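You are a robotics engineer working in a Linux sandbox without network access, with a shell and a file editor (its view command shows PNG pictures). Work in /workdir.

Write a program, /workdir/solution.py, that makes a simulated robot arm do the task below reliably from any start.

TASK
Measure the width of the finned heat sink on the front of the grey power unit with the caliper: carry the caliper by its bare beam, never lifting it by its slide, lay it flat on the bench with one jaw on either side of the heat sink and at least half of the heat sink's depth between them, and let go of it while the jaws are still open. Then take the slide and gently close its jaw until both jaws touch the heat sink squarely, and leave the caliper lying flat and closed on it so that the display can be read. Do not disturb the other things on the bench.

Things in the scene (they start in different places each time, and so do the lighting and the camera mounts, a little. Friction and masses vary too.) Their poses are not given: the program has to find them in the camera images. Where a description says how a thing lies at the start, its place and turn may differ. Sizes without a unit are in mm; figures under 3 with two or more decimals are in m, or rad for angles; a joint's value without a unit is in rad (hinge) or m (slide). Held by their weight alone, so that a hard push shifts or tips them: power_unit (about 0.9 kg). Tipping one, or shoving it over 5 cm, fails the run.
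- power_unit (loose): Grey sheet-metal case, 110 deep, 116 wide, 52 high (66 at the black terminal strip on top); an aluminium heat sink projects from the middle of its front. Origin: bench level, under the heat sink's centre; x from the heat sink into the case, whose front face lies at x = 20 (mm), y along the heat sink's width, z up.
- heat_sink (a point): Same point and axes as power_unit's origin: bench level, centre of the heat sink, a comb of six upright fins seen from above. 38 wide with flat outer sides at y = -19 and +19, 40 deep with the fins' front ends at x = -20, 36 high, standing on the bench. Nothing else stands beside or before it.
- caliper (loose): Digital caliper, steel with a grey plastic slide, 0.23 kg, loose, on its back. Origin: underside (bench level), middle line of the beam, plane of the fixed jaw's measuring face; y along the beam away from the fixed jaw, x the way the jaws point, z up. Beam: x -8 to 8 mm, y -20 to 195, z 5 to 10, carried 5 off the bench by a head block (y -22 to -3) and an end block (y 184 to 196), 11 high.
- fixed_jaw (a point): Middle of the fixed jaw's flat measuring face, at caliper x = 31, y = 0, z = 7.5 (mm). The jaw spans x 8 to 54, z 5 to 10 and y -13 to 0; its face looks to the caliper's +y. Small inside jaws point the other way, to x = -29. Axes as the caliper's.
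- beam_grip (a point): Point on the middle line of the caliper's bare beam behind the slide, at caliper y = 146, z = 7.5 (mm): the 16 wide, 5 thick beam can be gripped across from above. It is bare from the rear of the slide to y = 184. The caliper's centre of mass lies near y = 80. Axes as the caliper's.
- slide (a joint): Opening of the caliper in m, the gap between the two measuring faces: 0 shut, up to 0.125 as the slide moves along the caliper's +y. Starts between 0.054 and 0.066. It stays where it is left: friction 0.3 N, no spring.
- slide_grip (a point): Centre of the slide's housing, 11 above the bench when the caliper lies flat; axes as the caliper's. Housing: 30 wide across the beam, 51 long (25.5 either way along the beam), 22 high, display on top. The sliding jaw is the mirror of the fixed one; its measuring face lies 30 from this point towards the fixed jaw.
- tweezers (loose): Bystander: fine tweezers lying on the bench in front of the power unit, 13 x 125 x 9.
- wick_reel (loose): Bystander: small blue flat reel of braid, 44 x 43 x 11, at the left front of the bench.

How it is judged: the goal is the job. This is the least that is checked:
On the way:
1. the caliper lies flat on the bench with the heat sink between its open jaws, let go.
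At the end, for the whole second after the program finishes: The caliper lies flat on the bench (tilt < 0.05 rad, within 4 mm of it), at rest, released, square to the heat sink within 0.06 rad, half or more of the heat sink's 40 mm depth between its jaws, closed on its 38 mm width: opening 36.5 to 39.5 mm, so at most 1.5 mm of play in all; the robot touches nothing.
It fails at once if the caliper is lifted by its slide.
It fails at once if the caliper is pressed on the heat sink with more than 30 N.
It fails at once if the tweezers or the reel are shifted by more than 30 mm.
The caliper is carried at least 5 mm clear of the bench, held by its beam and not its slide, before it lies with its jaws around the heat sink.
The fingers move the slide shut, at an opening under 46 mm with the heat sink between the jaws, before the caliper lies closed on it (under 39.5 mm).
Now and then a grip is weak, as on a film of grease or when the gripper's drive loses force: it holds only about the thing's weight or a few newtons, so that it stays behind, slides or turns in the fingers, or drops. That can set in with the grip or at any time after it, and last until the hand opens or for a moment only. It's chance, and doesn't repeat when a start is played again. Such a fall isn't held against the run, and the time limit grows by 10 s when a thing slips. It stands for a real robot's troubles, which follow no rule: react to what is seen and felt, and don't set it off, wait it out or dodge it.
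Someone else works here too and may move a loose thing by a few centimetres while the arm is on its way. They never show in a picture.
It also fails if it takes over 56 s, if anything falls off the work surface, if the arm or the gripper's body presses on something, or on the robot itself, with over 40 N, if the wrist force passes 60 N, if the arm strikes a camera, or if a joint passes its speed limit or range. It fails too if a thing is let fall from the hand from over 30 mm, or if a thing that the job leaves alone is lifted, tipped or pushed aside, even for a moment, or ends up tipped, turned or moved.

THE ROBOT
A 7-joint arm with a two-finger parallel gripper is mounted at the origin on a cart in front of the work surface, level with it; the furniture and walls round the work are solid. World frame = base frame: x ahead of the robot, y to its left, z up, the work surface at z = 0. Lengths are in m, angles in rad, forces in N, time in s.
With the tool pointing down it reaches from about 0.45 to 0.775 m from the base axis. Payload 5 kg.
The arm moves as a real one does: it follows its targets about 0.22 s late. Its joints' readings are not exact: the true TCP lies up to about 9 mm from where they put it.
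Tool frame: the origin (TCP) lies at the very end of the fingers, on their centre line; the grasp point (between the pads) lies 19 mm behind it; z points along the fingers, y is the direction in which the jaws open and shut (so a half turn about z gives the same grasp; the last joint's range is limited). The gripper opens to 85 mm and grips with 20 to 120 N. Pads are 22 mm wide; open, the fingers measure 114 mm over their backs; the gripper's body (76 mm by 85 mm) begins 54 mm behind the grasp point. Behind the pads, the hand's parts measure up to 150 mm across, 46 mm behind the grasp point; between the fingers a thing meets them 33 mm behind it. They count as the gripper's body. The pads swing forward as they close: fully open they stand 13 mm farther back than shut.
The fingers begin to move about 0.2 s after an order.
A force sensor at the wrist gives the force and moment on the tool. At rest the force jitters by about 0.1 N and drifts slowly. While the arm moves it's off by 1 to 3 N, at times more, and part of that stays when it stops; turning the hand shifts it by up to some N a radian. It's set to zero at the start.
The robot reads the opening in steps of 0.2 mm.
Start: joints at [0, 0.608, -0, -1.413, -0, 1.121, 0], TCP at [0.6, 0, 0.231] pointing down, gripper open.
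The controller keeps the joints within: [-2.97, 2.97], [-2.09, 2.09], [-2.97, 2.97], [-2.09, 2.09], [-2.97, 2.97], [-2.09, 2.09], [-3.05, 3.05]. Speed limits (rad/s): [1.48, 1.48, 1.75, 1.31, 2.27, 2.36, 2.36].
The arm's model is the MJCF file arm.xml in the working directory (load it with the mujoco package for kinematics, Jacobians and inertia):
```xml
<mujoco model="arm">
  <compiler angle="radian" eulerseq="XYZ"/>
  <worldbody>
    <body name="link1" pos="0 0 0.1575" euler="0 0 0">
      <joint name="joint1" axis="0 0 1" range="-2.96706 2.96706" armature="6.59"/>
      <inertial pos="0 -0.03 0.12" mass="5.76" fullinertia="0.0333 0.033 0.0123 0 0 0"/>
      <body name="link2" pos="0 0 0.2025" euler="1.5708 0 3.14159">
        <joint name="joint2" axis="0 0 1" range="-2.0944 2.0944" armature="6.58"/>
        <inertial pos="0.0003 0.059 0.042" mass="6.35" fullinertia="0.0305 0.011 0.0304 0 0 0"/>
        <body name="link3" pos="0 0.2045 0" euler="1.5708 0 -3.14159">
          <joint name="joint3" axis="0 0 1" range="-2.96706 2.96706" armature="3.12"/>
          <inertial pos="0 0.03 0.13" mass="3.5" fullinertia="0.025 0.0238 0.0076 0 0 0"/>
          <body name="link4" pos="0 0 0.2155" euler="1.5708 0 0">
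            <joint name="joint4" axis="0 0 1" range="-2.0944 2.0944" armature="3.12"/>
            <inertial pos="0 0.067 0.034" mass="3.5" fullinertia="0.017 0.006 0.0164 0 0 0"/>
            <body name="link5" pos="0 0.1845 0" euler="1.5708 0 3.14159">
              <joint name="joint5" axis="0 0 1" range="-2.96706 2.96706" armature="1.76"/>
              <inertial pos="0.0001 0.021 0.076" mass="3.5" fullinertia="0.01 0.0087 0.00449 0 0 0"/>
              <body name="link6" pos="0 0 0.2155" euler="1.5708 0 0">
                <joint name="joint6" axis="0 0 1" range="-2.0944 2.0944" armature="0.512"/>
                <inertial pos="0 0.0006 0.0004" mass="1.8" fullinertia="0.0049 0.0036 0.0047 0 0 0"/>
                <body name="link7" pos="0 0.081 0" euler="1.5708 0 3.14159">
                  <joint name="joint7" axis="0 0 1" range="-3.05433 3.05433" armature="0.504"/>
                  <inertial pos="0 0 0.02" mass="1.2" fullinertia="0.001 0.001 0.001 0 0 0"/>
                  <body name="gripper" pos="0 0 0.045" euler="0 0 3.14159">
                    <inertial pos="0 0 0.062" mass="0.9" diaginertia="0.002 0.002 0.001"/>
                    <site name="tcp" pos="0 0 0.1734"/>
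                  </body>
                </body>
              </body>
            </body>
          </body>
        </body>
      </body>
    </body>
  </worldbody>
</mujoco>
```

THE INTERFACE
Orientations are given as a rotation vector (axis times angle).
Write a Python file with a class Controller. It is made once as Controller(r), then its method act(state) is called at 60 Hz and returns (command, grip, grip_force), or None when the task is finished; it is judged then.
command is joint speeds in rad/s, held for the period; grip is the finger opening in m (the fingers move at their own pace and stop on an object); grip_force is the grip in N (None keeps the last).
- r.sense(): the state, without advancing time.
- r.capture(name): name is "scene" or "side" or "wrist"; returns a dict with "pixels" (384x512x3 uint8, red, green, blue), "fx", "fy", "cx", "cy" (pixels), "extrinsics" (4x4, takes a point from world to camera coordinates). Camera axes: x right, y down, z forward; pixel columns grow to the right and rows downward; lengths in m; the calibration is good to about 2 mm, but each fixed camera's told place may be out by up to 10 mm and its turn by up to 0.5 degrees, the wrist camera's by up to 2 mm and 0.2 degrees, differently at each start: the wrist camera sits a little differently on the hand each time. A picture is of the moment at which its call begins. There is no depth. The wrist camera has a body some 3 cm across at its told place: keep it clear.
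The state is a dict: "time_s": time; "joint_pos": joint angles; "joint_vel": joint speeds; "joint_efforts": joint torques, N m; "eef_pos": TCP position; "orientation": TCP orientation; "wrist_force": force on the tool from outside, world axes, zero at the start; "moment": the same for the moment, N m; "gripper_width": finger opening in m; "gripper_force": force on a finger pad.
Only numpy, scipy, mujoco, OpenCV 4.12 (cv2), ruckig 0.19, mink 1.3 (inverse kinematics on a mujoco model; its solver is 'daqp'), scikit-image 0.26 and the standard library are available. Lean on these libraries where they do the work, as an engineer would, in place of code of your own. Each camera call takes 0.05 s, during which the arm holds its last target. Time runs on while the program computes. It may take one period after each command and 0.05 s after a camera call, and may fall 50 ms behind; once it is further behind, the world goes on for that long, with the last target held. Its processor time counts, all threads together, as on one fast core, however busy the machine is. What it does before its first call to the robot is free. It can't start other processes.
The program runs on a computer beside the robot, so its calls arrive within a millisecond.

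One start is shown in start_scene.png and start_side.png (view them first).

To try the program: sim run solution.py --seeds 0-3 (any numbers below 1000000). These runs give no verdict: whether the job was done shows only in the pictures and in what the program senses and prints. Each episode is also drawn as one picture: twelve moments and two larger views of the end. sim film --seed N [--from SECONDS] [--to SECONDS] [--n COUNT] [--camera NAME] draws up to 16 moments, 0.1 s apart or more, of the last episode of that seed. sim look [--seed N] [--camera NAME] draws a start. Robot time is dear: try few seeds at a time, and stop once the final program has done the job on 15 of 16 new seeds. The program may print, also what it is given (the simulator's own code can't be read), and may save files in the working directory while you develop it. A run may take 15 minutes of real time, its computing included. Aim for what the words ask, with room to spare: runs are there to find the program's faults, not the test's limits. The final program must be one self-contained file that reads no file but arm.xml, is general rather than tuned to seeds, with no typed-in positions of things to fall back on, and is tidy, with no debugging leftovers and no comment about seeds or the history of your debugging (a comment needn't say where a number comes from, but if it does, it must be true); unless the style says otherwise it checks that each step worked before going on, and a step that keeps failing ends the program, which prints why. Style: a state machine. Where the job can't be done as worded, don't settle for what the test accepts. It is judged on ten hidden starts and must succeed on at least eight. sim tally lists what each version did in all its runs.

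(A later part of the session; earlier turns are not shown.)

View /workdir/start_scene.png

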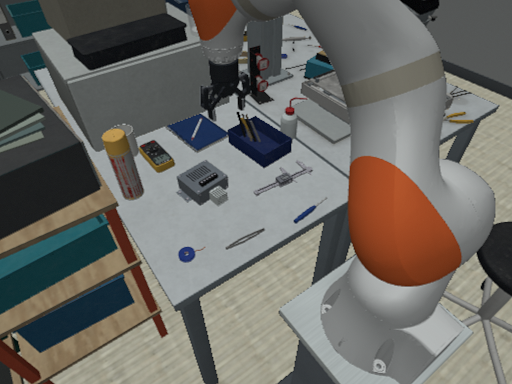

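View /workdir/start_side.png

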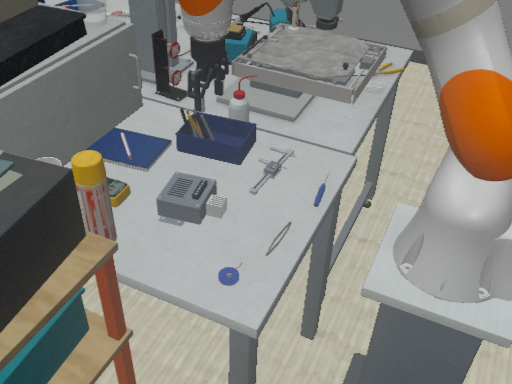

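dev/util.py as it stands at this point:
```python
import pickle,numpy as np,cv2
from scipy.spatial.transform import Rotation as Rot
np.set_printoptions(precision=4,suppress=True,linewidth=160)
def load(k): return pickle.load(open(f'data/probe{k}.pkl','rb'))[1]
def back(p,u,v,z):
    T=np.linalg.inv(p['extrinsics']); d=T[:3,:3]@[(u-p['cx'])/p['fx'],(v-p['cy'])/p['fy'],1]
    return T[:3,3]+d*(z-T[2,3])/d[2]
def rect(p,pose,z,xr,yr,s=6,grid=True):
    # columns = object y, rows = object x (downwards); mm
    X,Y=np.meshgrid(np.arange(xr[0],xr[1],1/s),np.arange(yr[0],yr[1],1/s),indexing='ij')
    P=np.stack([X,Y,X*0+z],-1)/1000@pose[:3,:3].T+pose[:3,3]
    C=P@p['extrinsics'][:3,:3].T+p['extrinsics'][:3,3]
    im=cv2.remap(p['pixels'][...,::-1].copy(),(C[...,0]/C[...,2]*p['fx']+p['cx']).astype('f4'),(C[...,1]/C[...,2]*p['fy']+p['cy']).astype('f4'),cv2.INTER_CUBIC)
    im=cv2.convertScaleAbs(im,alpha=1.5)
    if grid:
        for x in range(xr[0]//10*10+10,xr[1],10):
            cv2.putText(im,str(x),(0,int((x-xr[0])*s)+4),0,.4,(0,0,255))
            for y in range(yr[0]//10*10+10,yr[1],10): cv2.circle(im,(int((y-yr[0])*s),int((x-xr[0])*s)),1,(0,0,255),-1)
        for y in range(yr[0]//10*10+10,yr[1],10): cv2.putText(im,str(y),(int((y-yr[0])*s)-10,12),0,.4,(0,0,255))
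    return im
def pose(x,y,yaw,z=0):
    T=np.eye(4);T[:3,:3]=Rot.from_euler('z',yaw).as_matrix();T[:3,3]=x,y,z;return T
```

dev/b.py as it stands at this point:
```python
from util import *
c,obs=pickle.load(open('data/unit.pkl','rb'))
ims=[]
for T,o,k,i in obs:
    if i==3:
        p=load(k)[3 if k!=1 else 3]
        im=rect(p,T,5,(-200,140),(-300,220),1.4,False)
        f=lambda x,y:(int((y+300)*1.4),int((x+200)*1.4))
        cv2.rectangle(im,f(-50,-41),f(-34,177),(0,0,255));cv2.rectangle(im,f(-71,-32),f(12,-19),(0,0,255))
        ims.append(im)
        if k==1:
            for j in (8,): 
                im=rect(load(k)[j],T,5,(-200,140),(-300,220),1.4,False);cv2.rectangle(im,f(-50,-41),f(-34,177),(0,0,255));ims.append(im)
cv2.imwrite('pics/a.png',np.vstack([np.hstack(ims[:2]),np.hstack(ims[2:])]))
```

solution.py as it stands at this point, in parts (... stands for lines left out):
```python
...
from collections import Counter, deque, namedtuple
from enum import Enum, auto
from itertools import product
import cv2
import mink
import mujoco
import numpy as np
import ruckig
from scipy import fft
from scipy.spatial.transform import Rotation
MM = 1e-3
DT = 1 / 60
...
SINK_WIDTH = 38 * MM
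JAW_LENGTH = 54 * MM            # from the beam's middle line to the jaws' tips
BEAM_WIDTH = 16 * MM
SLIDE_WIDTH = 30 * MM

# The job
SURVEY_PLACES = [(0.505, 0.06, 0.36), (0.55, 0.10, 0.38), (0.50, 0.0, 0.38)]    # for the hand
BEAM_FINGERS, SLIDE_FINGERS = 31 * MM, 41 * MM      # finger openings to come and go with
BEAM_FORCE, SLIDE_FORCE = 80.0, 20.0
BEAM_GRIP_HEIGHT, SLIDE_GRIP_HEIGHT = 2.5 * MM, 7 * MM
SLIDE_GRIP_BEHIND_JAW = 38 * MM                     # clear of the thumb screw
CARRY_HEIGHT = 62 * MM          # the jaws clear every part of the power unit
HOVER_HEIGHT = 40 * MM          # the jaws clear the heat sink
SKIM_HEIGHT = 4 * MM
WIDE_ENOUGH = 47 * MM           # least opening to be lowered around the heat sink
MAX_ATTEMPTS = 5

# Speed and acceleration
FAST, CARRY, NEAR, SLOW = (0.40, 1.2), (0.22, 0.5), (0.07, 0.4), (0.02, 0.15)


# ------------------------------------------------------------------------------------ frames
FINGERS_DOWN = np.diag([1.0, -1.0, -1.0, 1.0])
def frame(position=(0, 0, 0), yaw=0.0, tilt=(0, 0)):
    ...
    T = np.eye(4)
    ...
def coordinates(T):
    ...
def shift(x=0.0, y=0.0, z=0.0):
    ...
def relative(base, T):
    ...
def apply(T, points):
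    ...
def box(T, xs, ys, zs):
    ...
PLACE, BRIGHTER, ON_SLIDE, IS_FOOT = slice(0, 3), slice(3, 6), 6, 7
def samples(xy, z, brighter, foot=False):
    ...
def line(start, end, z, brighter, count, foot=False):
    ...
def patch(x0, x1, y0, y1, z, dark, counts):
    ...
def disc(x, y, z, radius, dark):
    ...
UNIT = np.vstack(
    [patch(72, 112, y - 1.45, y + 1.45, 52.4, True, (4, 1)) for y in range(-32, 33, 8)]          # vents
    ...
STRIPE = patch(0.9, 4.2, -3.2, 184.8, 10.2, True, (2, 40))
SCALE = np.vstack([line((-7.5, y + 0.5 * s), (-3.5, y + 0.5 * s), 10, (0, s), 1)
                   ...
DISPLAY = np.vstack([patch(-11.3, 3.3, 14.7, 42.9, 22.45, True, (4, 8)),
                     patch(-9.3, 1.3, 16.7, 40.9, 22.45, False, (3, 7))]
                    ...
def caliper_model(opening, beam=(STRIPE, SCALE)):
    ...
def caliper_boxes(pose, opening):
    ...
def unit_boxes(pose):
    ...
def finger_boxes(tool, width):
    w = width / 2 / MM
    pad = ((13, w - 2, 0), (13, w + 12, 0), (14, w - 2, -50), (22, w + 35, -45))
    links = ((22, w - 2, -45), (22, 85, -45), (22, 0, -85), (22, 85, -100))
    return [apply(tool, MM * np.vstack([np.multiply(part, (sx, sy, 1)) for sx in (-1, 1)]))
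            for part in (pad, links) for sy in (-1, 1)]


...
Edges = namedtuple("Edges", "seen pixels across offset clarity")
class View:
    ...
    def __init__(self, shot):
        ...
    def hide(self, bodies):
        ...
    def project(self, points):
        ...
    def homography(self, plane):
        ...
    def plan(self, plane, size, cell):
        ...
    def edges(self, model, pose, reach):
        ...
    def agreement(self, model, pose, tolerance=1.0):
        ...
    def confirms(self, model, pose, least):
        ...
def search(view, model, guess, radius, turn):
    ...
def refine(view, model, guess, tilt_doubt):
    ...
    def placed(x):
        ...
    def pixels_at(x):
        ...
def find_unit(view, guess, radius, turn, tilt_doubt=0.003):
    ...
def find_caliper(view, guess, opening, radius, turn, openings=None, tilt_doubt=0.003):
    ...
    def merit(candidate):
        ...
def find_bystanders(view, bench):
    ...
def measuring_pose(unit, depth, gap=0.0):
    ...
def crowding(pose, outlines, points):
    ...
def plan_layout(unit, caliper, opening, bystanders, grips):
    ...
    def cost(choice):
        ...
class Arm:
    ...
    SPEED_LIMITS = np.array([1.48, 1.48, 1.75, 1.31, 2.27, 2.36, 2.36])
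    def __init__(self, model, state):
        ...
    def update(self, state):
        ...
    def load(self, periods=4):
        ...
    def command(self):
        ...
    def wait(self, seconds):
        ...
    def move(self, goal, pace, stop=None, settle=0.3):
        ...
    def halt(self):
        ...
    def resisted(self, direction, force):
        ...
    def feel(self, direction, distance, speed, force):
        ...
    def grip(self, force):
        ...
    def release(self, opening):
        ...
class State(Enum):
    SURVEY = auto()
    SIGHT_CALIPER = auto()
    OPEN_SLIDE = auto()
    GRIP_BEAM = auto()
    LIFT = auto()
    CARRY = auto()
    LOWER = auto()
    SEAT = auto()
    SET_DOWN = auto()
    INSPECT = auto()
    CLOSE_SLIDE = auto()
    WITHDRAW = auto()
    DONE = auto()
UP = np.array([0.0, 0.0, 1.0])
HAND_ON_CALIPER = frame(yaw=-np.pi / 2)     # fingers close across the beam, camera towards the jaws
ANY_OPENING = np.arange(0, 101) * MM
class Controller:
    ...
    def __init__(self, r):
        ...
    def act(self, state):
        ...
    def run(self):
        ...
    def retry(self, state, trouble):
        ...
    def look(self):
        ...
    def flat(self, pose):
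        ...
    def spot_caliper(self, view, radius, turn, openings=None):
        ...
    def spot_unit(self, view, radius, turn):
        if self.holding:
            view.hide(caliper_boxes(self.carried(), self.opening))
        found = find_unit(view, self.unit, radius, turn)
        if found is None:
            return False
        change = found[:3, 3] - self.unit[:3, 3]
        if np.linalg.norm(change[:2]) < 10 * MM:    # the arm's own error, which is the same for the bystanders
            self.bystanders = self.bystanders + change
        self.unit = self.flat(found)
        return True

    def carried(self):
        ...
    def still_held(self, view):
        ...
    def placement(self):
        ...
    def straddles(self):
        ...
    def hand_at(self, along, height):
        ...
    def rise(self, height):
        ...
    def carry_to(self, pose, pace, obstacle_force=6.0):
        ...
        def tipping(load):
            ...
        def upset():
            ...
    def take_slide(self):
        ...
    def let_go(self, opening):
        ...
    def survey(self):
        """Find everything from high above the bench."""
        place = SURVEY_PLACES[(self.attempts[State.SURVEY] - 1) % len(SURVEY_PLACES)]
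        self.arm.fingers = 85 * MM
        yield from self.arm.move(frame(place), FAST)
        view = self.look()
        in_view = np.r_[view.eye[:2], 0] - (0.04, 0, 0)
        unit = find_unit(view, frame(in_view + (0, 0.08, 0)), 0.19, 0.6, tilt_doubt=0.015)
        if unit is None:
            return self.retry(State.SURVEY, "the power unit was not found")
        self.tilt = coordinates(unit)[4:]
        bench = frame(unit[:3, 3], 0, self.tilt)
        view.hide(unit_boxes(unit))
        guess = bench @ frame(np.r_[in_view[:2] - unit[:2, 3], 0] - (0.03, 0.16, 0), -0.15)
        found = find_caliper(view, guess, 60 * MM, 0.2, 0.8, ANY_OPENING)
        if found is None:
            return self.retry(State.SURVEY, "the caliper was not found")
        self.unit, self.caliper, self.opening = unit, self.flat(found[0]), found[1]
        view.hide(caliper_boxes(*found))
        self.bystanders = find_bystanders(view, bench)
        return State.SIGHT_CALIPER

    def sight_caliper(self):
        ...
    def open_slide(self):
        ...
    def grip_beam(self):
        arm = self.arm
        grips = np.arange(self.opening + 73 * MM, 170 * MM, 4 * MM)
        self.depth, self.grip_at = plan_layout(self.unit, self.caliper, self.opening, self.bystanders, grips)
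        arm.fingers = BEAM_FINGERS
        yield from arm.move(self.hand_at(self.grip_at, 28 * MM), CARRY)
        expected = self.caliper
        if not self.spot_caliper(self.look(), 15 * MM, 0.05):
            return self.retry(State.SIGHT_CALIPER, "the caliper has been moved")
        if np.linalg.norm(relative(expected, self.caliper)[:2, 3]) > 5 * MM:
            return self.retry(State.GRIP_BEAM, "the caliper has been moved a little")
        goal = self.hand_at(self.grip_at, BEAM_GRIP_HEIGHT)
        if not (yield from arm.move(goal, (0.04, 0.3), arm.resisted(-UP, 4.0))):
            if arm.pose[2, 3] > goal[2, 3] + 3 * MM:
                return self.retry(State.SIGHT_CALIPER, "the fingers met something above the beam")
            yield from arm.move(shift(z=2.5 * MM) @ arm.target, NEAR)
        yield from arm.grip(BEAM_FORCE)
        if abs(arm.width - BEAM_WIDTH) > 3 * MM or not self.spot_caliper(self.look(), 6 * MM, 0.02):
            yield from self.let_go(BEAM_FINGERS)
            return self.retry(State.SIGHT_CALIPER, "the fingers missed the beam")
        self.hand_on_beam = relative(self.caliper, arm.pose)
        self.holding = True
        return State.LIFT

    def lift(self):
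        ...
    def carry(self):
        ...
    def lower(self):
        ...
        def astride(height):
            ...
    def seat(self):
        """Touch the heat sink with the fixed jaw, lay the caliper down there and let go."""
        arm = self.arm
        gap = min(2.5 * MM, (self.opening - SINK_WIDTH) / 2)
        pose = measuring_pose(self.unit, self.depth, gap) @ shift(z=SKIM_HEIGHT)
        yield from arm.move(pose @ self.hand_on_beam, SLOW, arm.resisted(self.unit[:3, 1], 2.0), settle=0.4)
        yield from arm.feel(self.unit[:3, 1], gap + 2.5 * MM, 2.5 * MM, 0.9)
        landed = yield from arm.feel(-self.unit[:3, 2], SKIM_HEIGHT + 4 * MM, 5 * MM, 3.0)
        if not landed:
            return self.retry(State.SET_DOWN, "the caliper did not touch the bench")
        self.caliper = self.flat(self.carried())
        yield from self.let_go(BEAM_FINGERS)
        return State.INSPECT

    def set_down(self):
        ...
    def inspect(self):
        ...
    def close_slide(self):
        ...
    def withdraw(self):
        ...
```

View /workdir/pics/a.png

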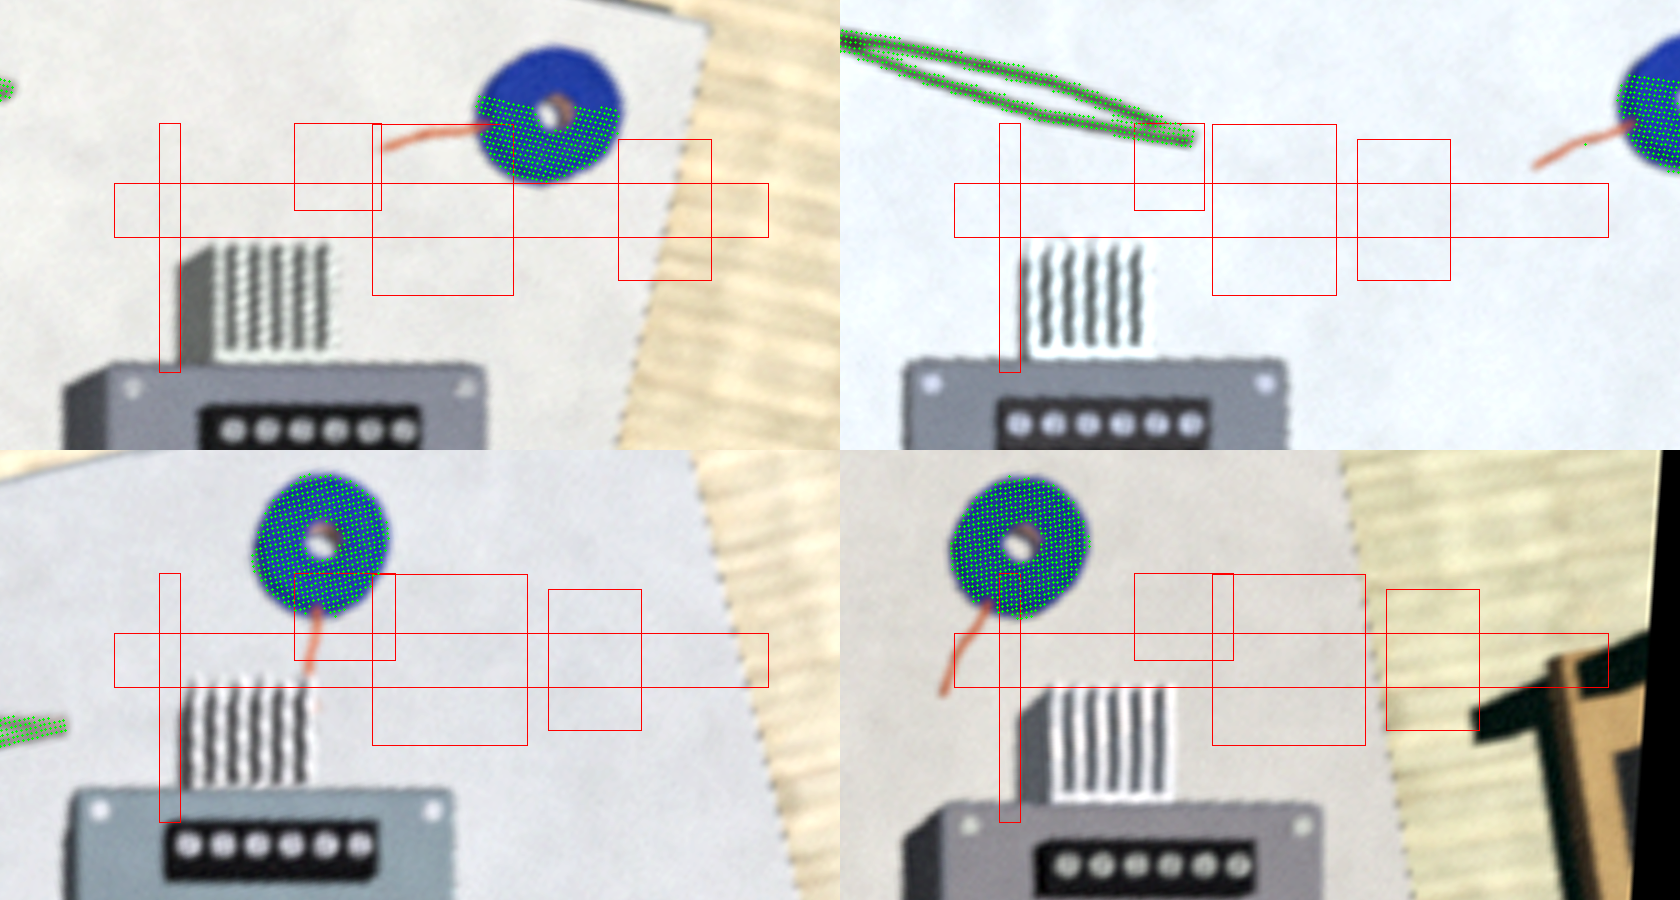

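```bash
cd /workdir; python - <<'E'
s=open('solution.py').read()
s=s.replace("""    pad = ((13, w - 2, 0), (13, w + 12, 0), (14""","""    tip = -12 * (w / 42.5) ** 2     # the pads swing back as they open
    pad = ((13, w - 2, tip), (13, w + 12, tip), (14""")
s=s.replace("0.19, 0.6, tilt_doubt=0.015)","0.19, 0.6, tilt_doubt=0.005)")
s=s.replace("""        found = find_unit(view, self.unit, radius, turn)
""","""        found = find_unit(view, self.unit, radius, turn, tilt_doubt=0.01)
""")
s=s.replace("        self.unit = self.flat(found)\n","        self.unit, self.tilt = found, coordinates(found)[4:]\n")
open('solution.py','w').write(s)
E
cat > dev/wrap.py <<'E'
import sys,pickle,time,hashlib; sys.path.insert(0,'/workdir')
import numpy as np, solution as S
np.set_printoptions(precision=4,suppress=True,linewidth=170)
class R:
    def __init__(s,r,c): s.r=r;s.c=c
    def sense(s): return s.r.sense()
    def capture(s,n):
        p=s.r.capture(n); c=s.c
        c.pics.append(dict(p,st=c.st,state=c.name,unit=c.unit,caliper=c.caliper,opening=c.opening,hob=c.hand_on_beam)); return p
class Controller(S.Controller):
    def __init__(s,r):
        s.pics=[];s.log=[];s.name=''
        super().__init__(R(r,s))
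        for st in S.State:
            n=st.name.lower()
            if hasattr(s,n): setattr(s,n,s.wrapf(n,getattr(s,n)))
    def wrapf(s,n,f):
        def g():
            s.name=n; print('[%.1f] %s'%(s.time,n)); x=yield from f(); return x
        return g
    def spot_caliper(s,*a):
        ok=super().spot_caliper(*a); print('   cal',ok,S.coordinates(s.caliper),'%.4f'%s.opening,a[0].agreement(S.caliper_model(s.opening),s.caliper)[1]); return ok
    def spot_unit(s,*a):
        ok=super().spot_unit(*a); print('   unit',ok,S.coordinates(s.unit),np.array(a[0].agreement(S.UNIT,s.unit))); return ok
    def still_held(s,v):
        e=s.carried();m=S.caliper_model(s.opening);p,w=S.refine(v,m,e,.02);ok=super().still_held(v)
        print('   held',ok,S.coordinates(S.relative(e,p)),'%.4f'%w,np.array(v.agreement(m,p))); return ok
    def act(s,st):
        s.st=st; out=super().act(st); s.log.append(dict(st,name=s.name,target=s.arm.target[:3,3].copy()))
        if out is None or (st['time_s']>54 and not hasattr(s,'saved')):
            s.saved=1; tag='%.3f_%.3f'%tuple(s.pics[1]['unit'][:2,3]) if len(s.pics)>1 and s.pics[1]['unit'] is not None else 'x'
            pickle.dump((s.log,s.pics),open(f'data/run_{tag}.pkl','wb')); print('saved',tag)
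        return out
E
sim run dev/wrap.py --seeds 0
```

```text
seed 0: ran (32.19 s, 0.59 s of it while the program computed)
  peaks (forces smoothed over 0.04 s; joint_speed as a share of its limit): {'wrist_N': 14.97, 'joint_speed': 0.65}
  printed:
    [0.0] survey
    [1.1] sight_caliper
       cal True [ 0.4675 -0.0871  0.004  -0.2416  0.0012 -0.0015] 0.0609 163
    [3.4] grip_beam
       cal True [ 0.467  -0.086   0.004  -0.2402  0.0012 -0.0015] 0.0609 115
    7.6 s: the fingers missed the beam; next SIGHT_CALIPER
    [7.6] sight_caliper
       cal True [ 0.4671 -0.087   0.004  -0.2351  0.0012 -0.0015] 0.0609 163
    [9.2] grip_beam
       cal True [ 0.4667 -0.0859  0.0041 -0.2344  0.0012 -0.0015] 0.0608 116
    13.4 s: the fingers missed the beam; next SIGHT_CALIPER
    [13.4] sight_caliper
       cal True [ 0.4668 -0.0869  0.004  -0.2293  0.0012 -0.0015] 0.0609 163
    [15.0] grip_beam
       cal True [ 0.4663 -0.0859  0.0041 -0.2286  0.0012 -0.0015] 0.0608 116
    19.2 s: the fingers missed the beam; next SIGHT_CALIPER
    [19.2] sight_caliper
       cal True [ 0.4664 -0.0868  0.004  -0.2236  0.0012 -0.0015] 0.0609 163
    [20.8] grip_beam
       cal True [ 0.466  -0.0858  0.0041 -0.2228  0.0012 -0.0015] 0.0608 116
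    25.1 s: the fingers missed the beam; next SIGHT_CALIPER
    [25.1] sight_caliper
       cal True [ 0.466  -0.0869  0.0043 -0.2177  0.0012 -0.0015] 0.0611 163
    [26.7] grip_beam
       cal True [ 0.4656 -0.0857  0.004  -0.2169  0.0012 -0.0015] 0.0608 116
    30.9 s: the fingers missed the beam; next SIGHT_CALIPER
    Giving up: SIGHT_CALIPER was tried 5 times. Last trouble: the fingers missed the beam.
    saved 0.557_0.173
seed 0 drawn, picture: /workdir/pics/film_29_0.png
1 run
```

```bash
cd /workdir; cat > dev/log.py <<'E'
import sys;from util import *
log,pics=pickle.load(open(f'data/run_{sys.argv[1]}.pkl','rb'));a,b,n=float(sys.argv[2]),float(sys.argv[3]),int(sys.argv[4])
for l in log[::n]:
    if a<=l['time_s']<=b: print('%.2f'%l['time_s'],l['name'][:8],(l['eef_pos']*1000).round(2),((l['target']-l['eef_pos'])*1000).round(2),l['wrist_force'].round(2),l['moment'].round(3),'%.1f %.0f'%(l['gripper_width']*1000,l['gripper_force']))
E
cat > dev/pics.py <<'E'
import sys;sys.path.insert(0,'.');from util import *
log,pics=pickle.load(open(f'data/run_{sys.argv[1]}.pkl','rb'));ims=[]
if len(sys.argv)>2: pics=pics[int(sys.argv[2]):int(sys.argv[3])]
for p in pics:
    im=cv2.convertScaleAbs(p['pixels'][...,::-1],alpha=1.3);cv2.putText(im,'%s %.1f'%(p['state'],p['st']['time_s']),(5,375),0,.6,(0,255,255));ims.append(im)
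ims+=[ims[0]*0]*(-len(ims)%4)
cv2.imwrite('pics/a.png',np.vstack([np.hstack(ims[i:i+4]) for i in range(0,len(ims),4)]))
E
python dev/log.py 0.557_0.173 4.5 7.7 4
```

```bash
cd /workdir; sim film --seed 0 --from 5.5 --to 7.2 --n 6
```

```text
4.52 grip_bea [500.12  44.78  41.77] [ 0.33  1.92 -9.54] [ 0.68 -0.66 -1.39] [-0.017 -0.015 -0.007] 31.0 0
4.58 grip_bea [500.23  45.59  37.8 ] [ 0.23  1.12 -5.58] [ 0.74 -0.91 -1.05] [-0.013 -0.009 -0.001] 31.0 0
4.65 grip_bea [500.28  46.07  35.33] [ 0.18  0.63 -3.11] [ 0.81 -0.85 -0.76] [-0.026 -0.009 -0.003] 31.0 0
4.72 grip_bea [500.34  46.35  33.94] [ 0.12  0.35 -1.71] [ 0.38 -1.02 -0.15] [-0.015 -0.035  0.003] 31.0 0
4.78 grip_bea [500.38  46.49  33.16] [ 0.07  0.21 -0.93] [ 0.35 -1.09 -0.3 ] [-0.03  -0.012 -0.008] 31.0 0
4.85 grip_bea [500.4   46.57  32.72] [ 0.06  0.13 -0.5 ] [ 0.54 -1.19 -0.16] [-0.02  -0.011 -0.007] 31.0 0
4.97 grip_bea [500.41  46.67  32.39] [ 0.04  0.05 -0.4 ] [ 0.56 -0.89  0.01] [-0.026 -0.015 -0.005] 31.0 0
5.03 grip_bea [500.43  46.7   32.29] [-0.01  0.06 -1.41] [ 0.48 -0.98 -0.11] [-0.026 -0.016 -0.001] 31.0 0
5.10 grip_bea [500.45  46.69  32.12] [-0.08  0.18 -3.42] [ 0.25 -0.94 -0.11] [-0.029 -0.019 -0.011] 31.0 0
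5.17 grip_bea [500.46  46.71  31.52] [-0.15  0.27 -5.46] [ 0.13 -1.68 -0.14] [-0.032 -0.019 -0.01 ] 31.0 0
5.23 grip_bea [500.45  46.77  30.33] [-0.21  0.33 -6.94] [ 0.67 -1.45  0.4 ] [-0.033 -0.016 -0.006] 31.0 0
5.30 grip_bea [500.4   46.85  28.56] [-0.22  0.37 -7.84] [ 0.91 -1.2  -0.05] [-0.024 -0.02   0.002] 31.0 0
5.37 grip_bea [500.35  46.96  26.42] [-0.23  0.38 -8.36] [ 0.41 -0.94  0.23] [-0.029 -0.015 -0.009] 31.0 0
5.43 grip_bea [500.29  47.06  24.05] [-0.24  0.41 -8.66] [ 0.43 -0.92 -0.01] [-0.031 -0.018 -0.009] 31.0 0
5.50 grip_bea [500.21  47.17  21.53] [-0.23  0.42 -8.81] [-0.03 -1.37  0.08] [-0.025 -0.018 -0.008] 31.0 0
5.57 grip_bea [500.16  47.29  18.97] [-0.24  0.42 -8.87] [ 0.13 -1.39  0.52] [-0.029 -0.016 -0.002] 31.0 0
5.63 grip_bea [500.09  47.43  16.35] [-0.22  0.38 -8.39] [-0.12 -0.57 -0.02] [-0.02  -0.01  -0.003] 31.0 0
5.70 grip_bea [500.01  47.55  13.75] [-0.18  0.3  -6.83] [ 0.47 -1.19  0.37] [-0.031 -0.014 -0.003] 31.0 0
5.77 grip_bea [499.93  47.65  11.38] [-0.1   0.21 -4.66] [ 0.92 -1.26 -0.12] [-0.03  -0.025  0.004] 31.0 0
5.83 grip_bea [499.88  47.73   9.56] [-0.04  0.13 -2.84] [ 0.69 -1.22 -0.43] [-0.018 -0.017 -0.003] 31.0 0
5.90 grip_bea [499.82  47.79   8.34] [ 0.01  0.07 -1.62] [ 0.58 -1.42  0.21] [-0.027 -0.012 -0.008] 31.0 0
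5.97 grip_bea [499.84  47.81   7.63] [-0.01  0.05 -0.91] [ 0.87 -1.09  0.23] [-0.029 -0.018 -0.01 ] 31.0 0
6.03 grip_bea [499.82  47.84   7.22] [ 0.01  0.02 -0.5 ] [ 0.6  -0.88 -0.05] [-0.025 -0.013 -0.008] 31.0 0
6.10 grip_bea [499.83  47.82   6.99] [ 0.    0.04 -0.27] [ 0.57 -0.65  0.09] [-0.018 -0.014  0.003] 31.0 0
6.17 grip_bea [499.82  47.84   6.85] [ 0.01  0.02 -0.14] [ 0.31 -0.85  0.08] [-0.026 -0.013 -0.005] 31.0 0
6.23 grip_bea [499.82  47.83   6.79] [ 0.01  0.03 -0.08] [ 0.43 -0.91 -0.02] [-0.024 -0.02  -0.   ] 31.0 0
6.30 grip_bea [499.82  47.85   6.76] [ 0.02  0.01 -0.04] [ 0.44 -0.92 -0.  ] [-0.025 -0.021 -0.002] 31.0 0
6.37 grip_bea [499.82  47.86   6.74] [ 0.01 -0.   -0.02] [ 0.49 -0.9  -0.11] [-0.03  -0.027 -0.003] 25.1 0
6.43 grip_bea [499.85  47.83   6.73] [-0.01  0.03 -0.01] [-5.43 -0.86  9.66] [-0.026  0.301  0.071] 15.4 15
6.50 grip_bea [499.87  47.84   6.95] [-0.04  0.02 -0.23] [-2.44 -1.23 14.31] [-0.112  0.669  0.065] 12.9 78
6.57 grip_bea [499.88  47.84   6.95] [-0.04  0.02 -0.23] [-2.47 -1.44 14.17] [-0.11   0.665  0.062] 12.9 78
6.63 grip_bea [499.87  47.83   6.95] [-0.04  0.02 -0.23] [-2.53 -1.24 14.45] [-0.116  0.678  0.057] 12.9 78
6.70 grip_bea [499.87  47.87   6.95] [-0.03 -0.01 -0.24] [-2.49 -1.31 14.3 ] [-0.117  0.686  0.063] 12.9 78
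6.77 grip_bea [499.88  47.85   6.96] [-0.04  0.01 -0.24] [-2.5  -1.4  14.38] [-0.11   0.691  0.063] 12.9 78
6.83 grip_bea [499.88  47.84   6.86] [-0.04  0.01 -0.14] [ 0.3  -0.9  -0.01] [-0.024 -0.013 -0.004] 16.5 0
6.90 grip_bea [499.85  47.85   6.76] [-0.02  0.   -0.04] [ 0.31 -0.94  0.32] [-0.019 -0.02  -0.002] 26.2 0
6.97 grip_bea [499.82  47.85   6.72] [0.01 0.   0.08] [ 0.36 -0.89  0.05] [-0.025 -0.014  0.002] 31.0 0
7.03 grip_bea [499.81  47.84   6.71] [0.02 0.01 1.06] [ 0.57 -0.98  0.02] [-0.024 -0.013 -0.006] 31.0 0
7.10 grip_bea [499.8   47.86   6.8 ] [0.04 0.   3.89] [ 0.56 -0.66 -0.09] [-0.024 -0.015  0.004] 31.0 0
7.17 grip_bea [499.78  47.84   7.33] [0.06 0.01 8.34] [ 0.56 -0.43  0.19] [-0.028 -0.016 -0.001] 31.0 0
7.23 grip_bea [499.74  47.82   8.85] [ 0.09  0.03 12.91] [ 0.5  -0.2  -0.91] [-0.017 -0.018 -0.004] 31.0 0
7.30 grip_bea [499.75  47.86  11.75] [ 0.08 -0.   16.02] [ 0.4  -0.99 -0.99] [-0.037 -0.014 -0.008] 31.0 0
7.37 grip_bea [499.77  47.86  15.87] [ 0.06 -0.01 16.65] [ 0.85 -0.75 -0.19] [-0.019 -0.008 -0.005] 31.0 0
7.43 grip_bea [499.83  47.85  20.72] [ 0.01  0.   14.44] [ 0.2  -0.22  0.06] [-0.032 -0.013  0.003] 31.0 0
7.50 grip_bea [499.91  47.84  25.51] [-0.08  0.02 10.44] [ 0.32 -0.73  0.64] [-0.025 -0.014 -0.007] 31.0 0
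7.57 sight_ca [499.95  47.83  29.45] [-0.12  0.03  6.55] [ 0.74 -0.61  0.01] [-0.019 -0.021  0.003] 31.0 0
7.63 sight_ca [499.94  47.84  32.18] [-0.1   0.01  4.21] [ 0.33 -0.89  0.26] [-0.021 -0.008 -0.005] 31.0 0
7.70 sight_ca [499.92  47.86  33.87] [-0.09  0.    4.37] [ 0.45 -0.65 -0.22] [-0.025 -0.004 -0.009] 31.0 0
```

```text
picture: /workdir/pics/part_0_0.png
```

```bash
cd /workdir; python - <<'E'
s=open('solution.py').read()
s=s.replace("BEAM_FORCE, SLIDE_FORCE = 80.0, 20.0","BEAM_FORCE, SLIDE_FORCE = 60.0, 20.0")
s=s.replace("abs(arm.width - BEAM_WIDTH) > 3 * MM","abs(arm.width - BEAM_WIDTH) > 5 * MM")
s=s.replace("SKIM_HEIGHT + 4 * MM, 5 * MM, 3.0)","SKIM_HEIGHT + 4 * MM, 4 * MM, 2.5)")
s=s.replace("MAX_ATTEMPTS = 5","MAX_ATTEMPTS = 2")
open('solution.py','w').write(s)
E
sim run dev/wrap.py --seeds 0;python dev/pics.py 0.557_0.173
```

View /workdir/pics/a.png

```text
seed 0: ran (38.39 s, 0.49 s of it while the program computed)
  peaks (forces smoothed over 0.04 s; joint_speed as a share of its limit): {'wrist_N': 11.47, 'joint_speed': 0.65}
  printed:
    [0.0] survey
    [1.1] sight_caliper
       cal True [ 0.4675 -0.0871  0.004  -0.2415  0.0012 -0.0015] 0.0609 163
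    [3.4] grip_beam
       cal True [ 0.467  -0.086   0.0041 -0.2402  0.0012 -0.0015] 0.0608 115
       cal True [ 0.4668 -0.0859  0.0034 -0.2327  0.0012 -0.0015] 0.0610 95
    [6.6] lift
       held True [-0.0004  0.0001 -0.0009 -0.0035  0.0043 -0.0011] -0.0002 [76 95]
    [8.8] carry
       held True [-0.0005  0.     -0.001  -0.0037  0.0046  0.0007] -0.0002 [76 95]
       unit True [ 0.5566  0.1787  0.0053 -0.2434 -0.0002 -0.0198] [128 128]
    [10.4] lower
       held True [-0.0005  0.     -0.001  -0.0036  0.0042  0.0007] -0.0002 [75 95]
       unit True [ 0.5562  0.1792  0.0054 -0.2406 -0.0013 -0.0217] [71 71]
       held True [-0.0004  0.     -0.0009 -0.0039  0.0037 -0.0037] -0.0002 [84 95]
    [13.1] seat
    [18.5] inspect
       cal True [ 0.5117  0.1707  0.0045 -0.2452 -0.0013 -0.0217] 0.0608 120
       unit True [ 0.557   0.1791  0.0051 -0.2442 -0.0024 -0.0323] [132 136]
    19.6 s: opening 60.8 mm, gap at the fixed jaw 0.1 mm, depth 32.1 mm, skew -0.001 rad
    [19.6] close_slide
       cal True [ 0.5113  0.1709  0.0048 -0.2452 -0.0024 -0.0323] 0.0607 114
    [26.9] inspect
       cal True [ 0.5059  0.1477  0.0044 -0.2445 -0.0024 -0.0323] 0.0608 134
       unit True [ 0.5568  0.1777  0.0051 -0.2311 -0.0008 -0.0346] [131 136]
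    27.8 s: opening 60.8 mm, gap at the fixed jaw 22.4 mm, depth 31.3 mm, skew -0.013 rad
    27.8 s: the fixed jaw does not lie squarely on the heat sink; next GRIP_BEAM
    [27.8] grip_beam
       cal True [ 0.5055  0.148   0.0049 -0.2443 -0.0008 -0.0346] 0.0607 112
       cal True [ 0.5054  0.1481  0.0042 -0.2461 -0.0008 -0.0346] 0.0610 95
    [30.6] lift
       held True [-0.0003  0.0001 -0.0007 -0.0021  0.0016  0.0067] -0.0003 [73 95]
    [31.4] seat
    Giving up: INSPECT was tried 2 times. Last trouble: the fixed jaw does not lie squarely on the heat sink.
    saved 0.557_0.173
seed 0 drawn, picture: /workdir/pics/film_30_0.png
1 run
```

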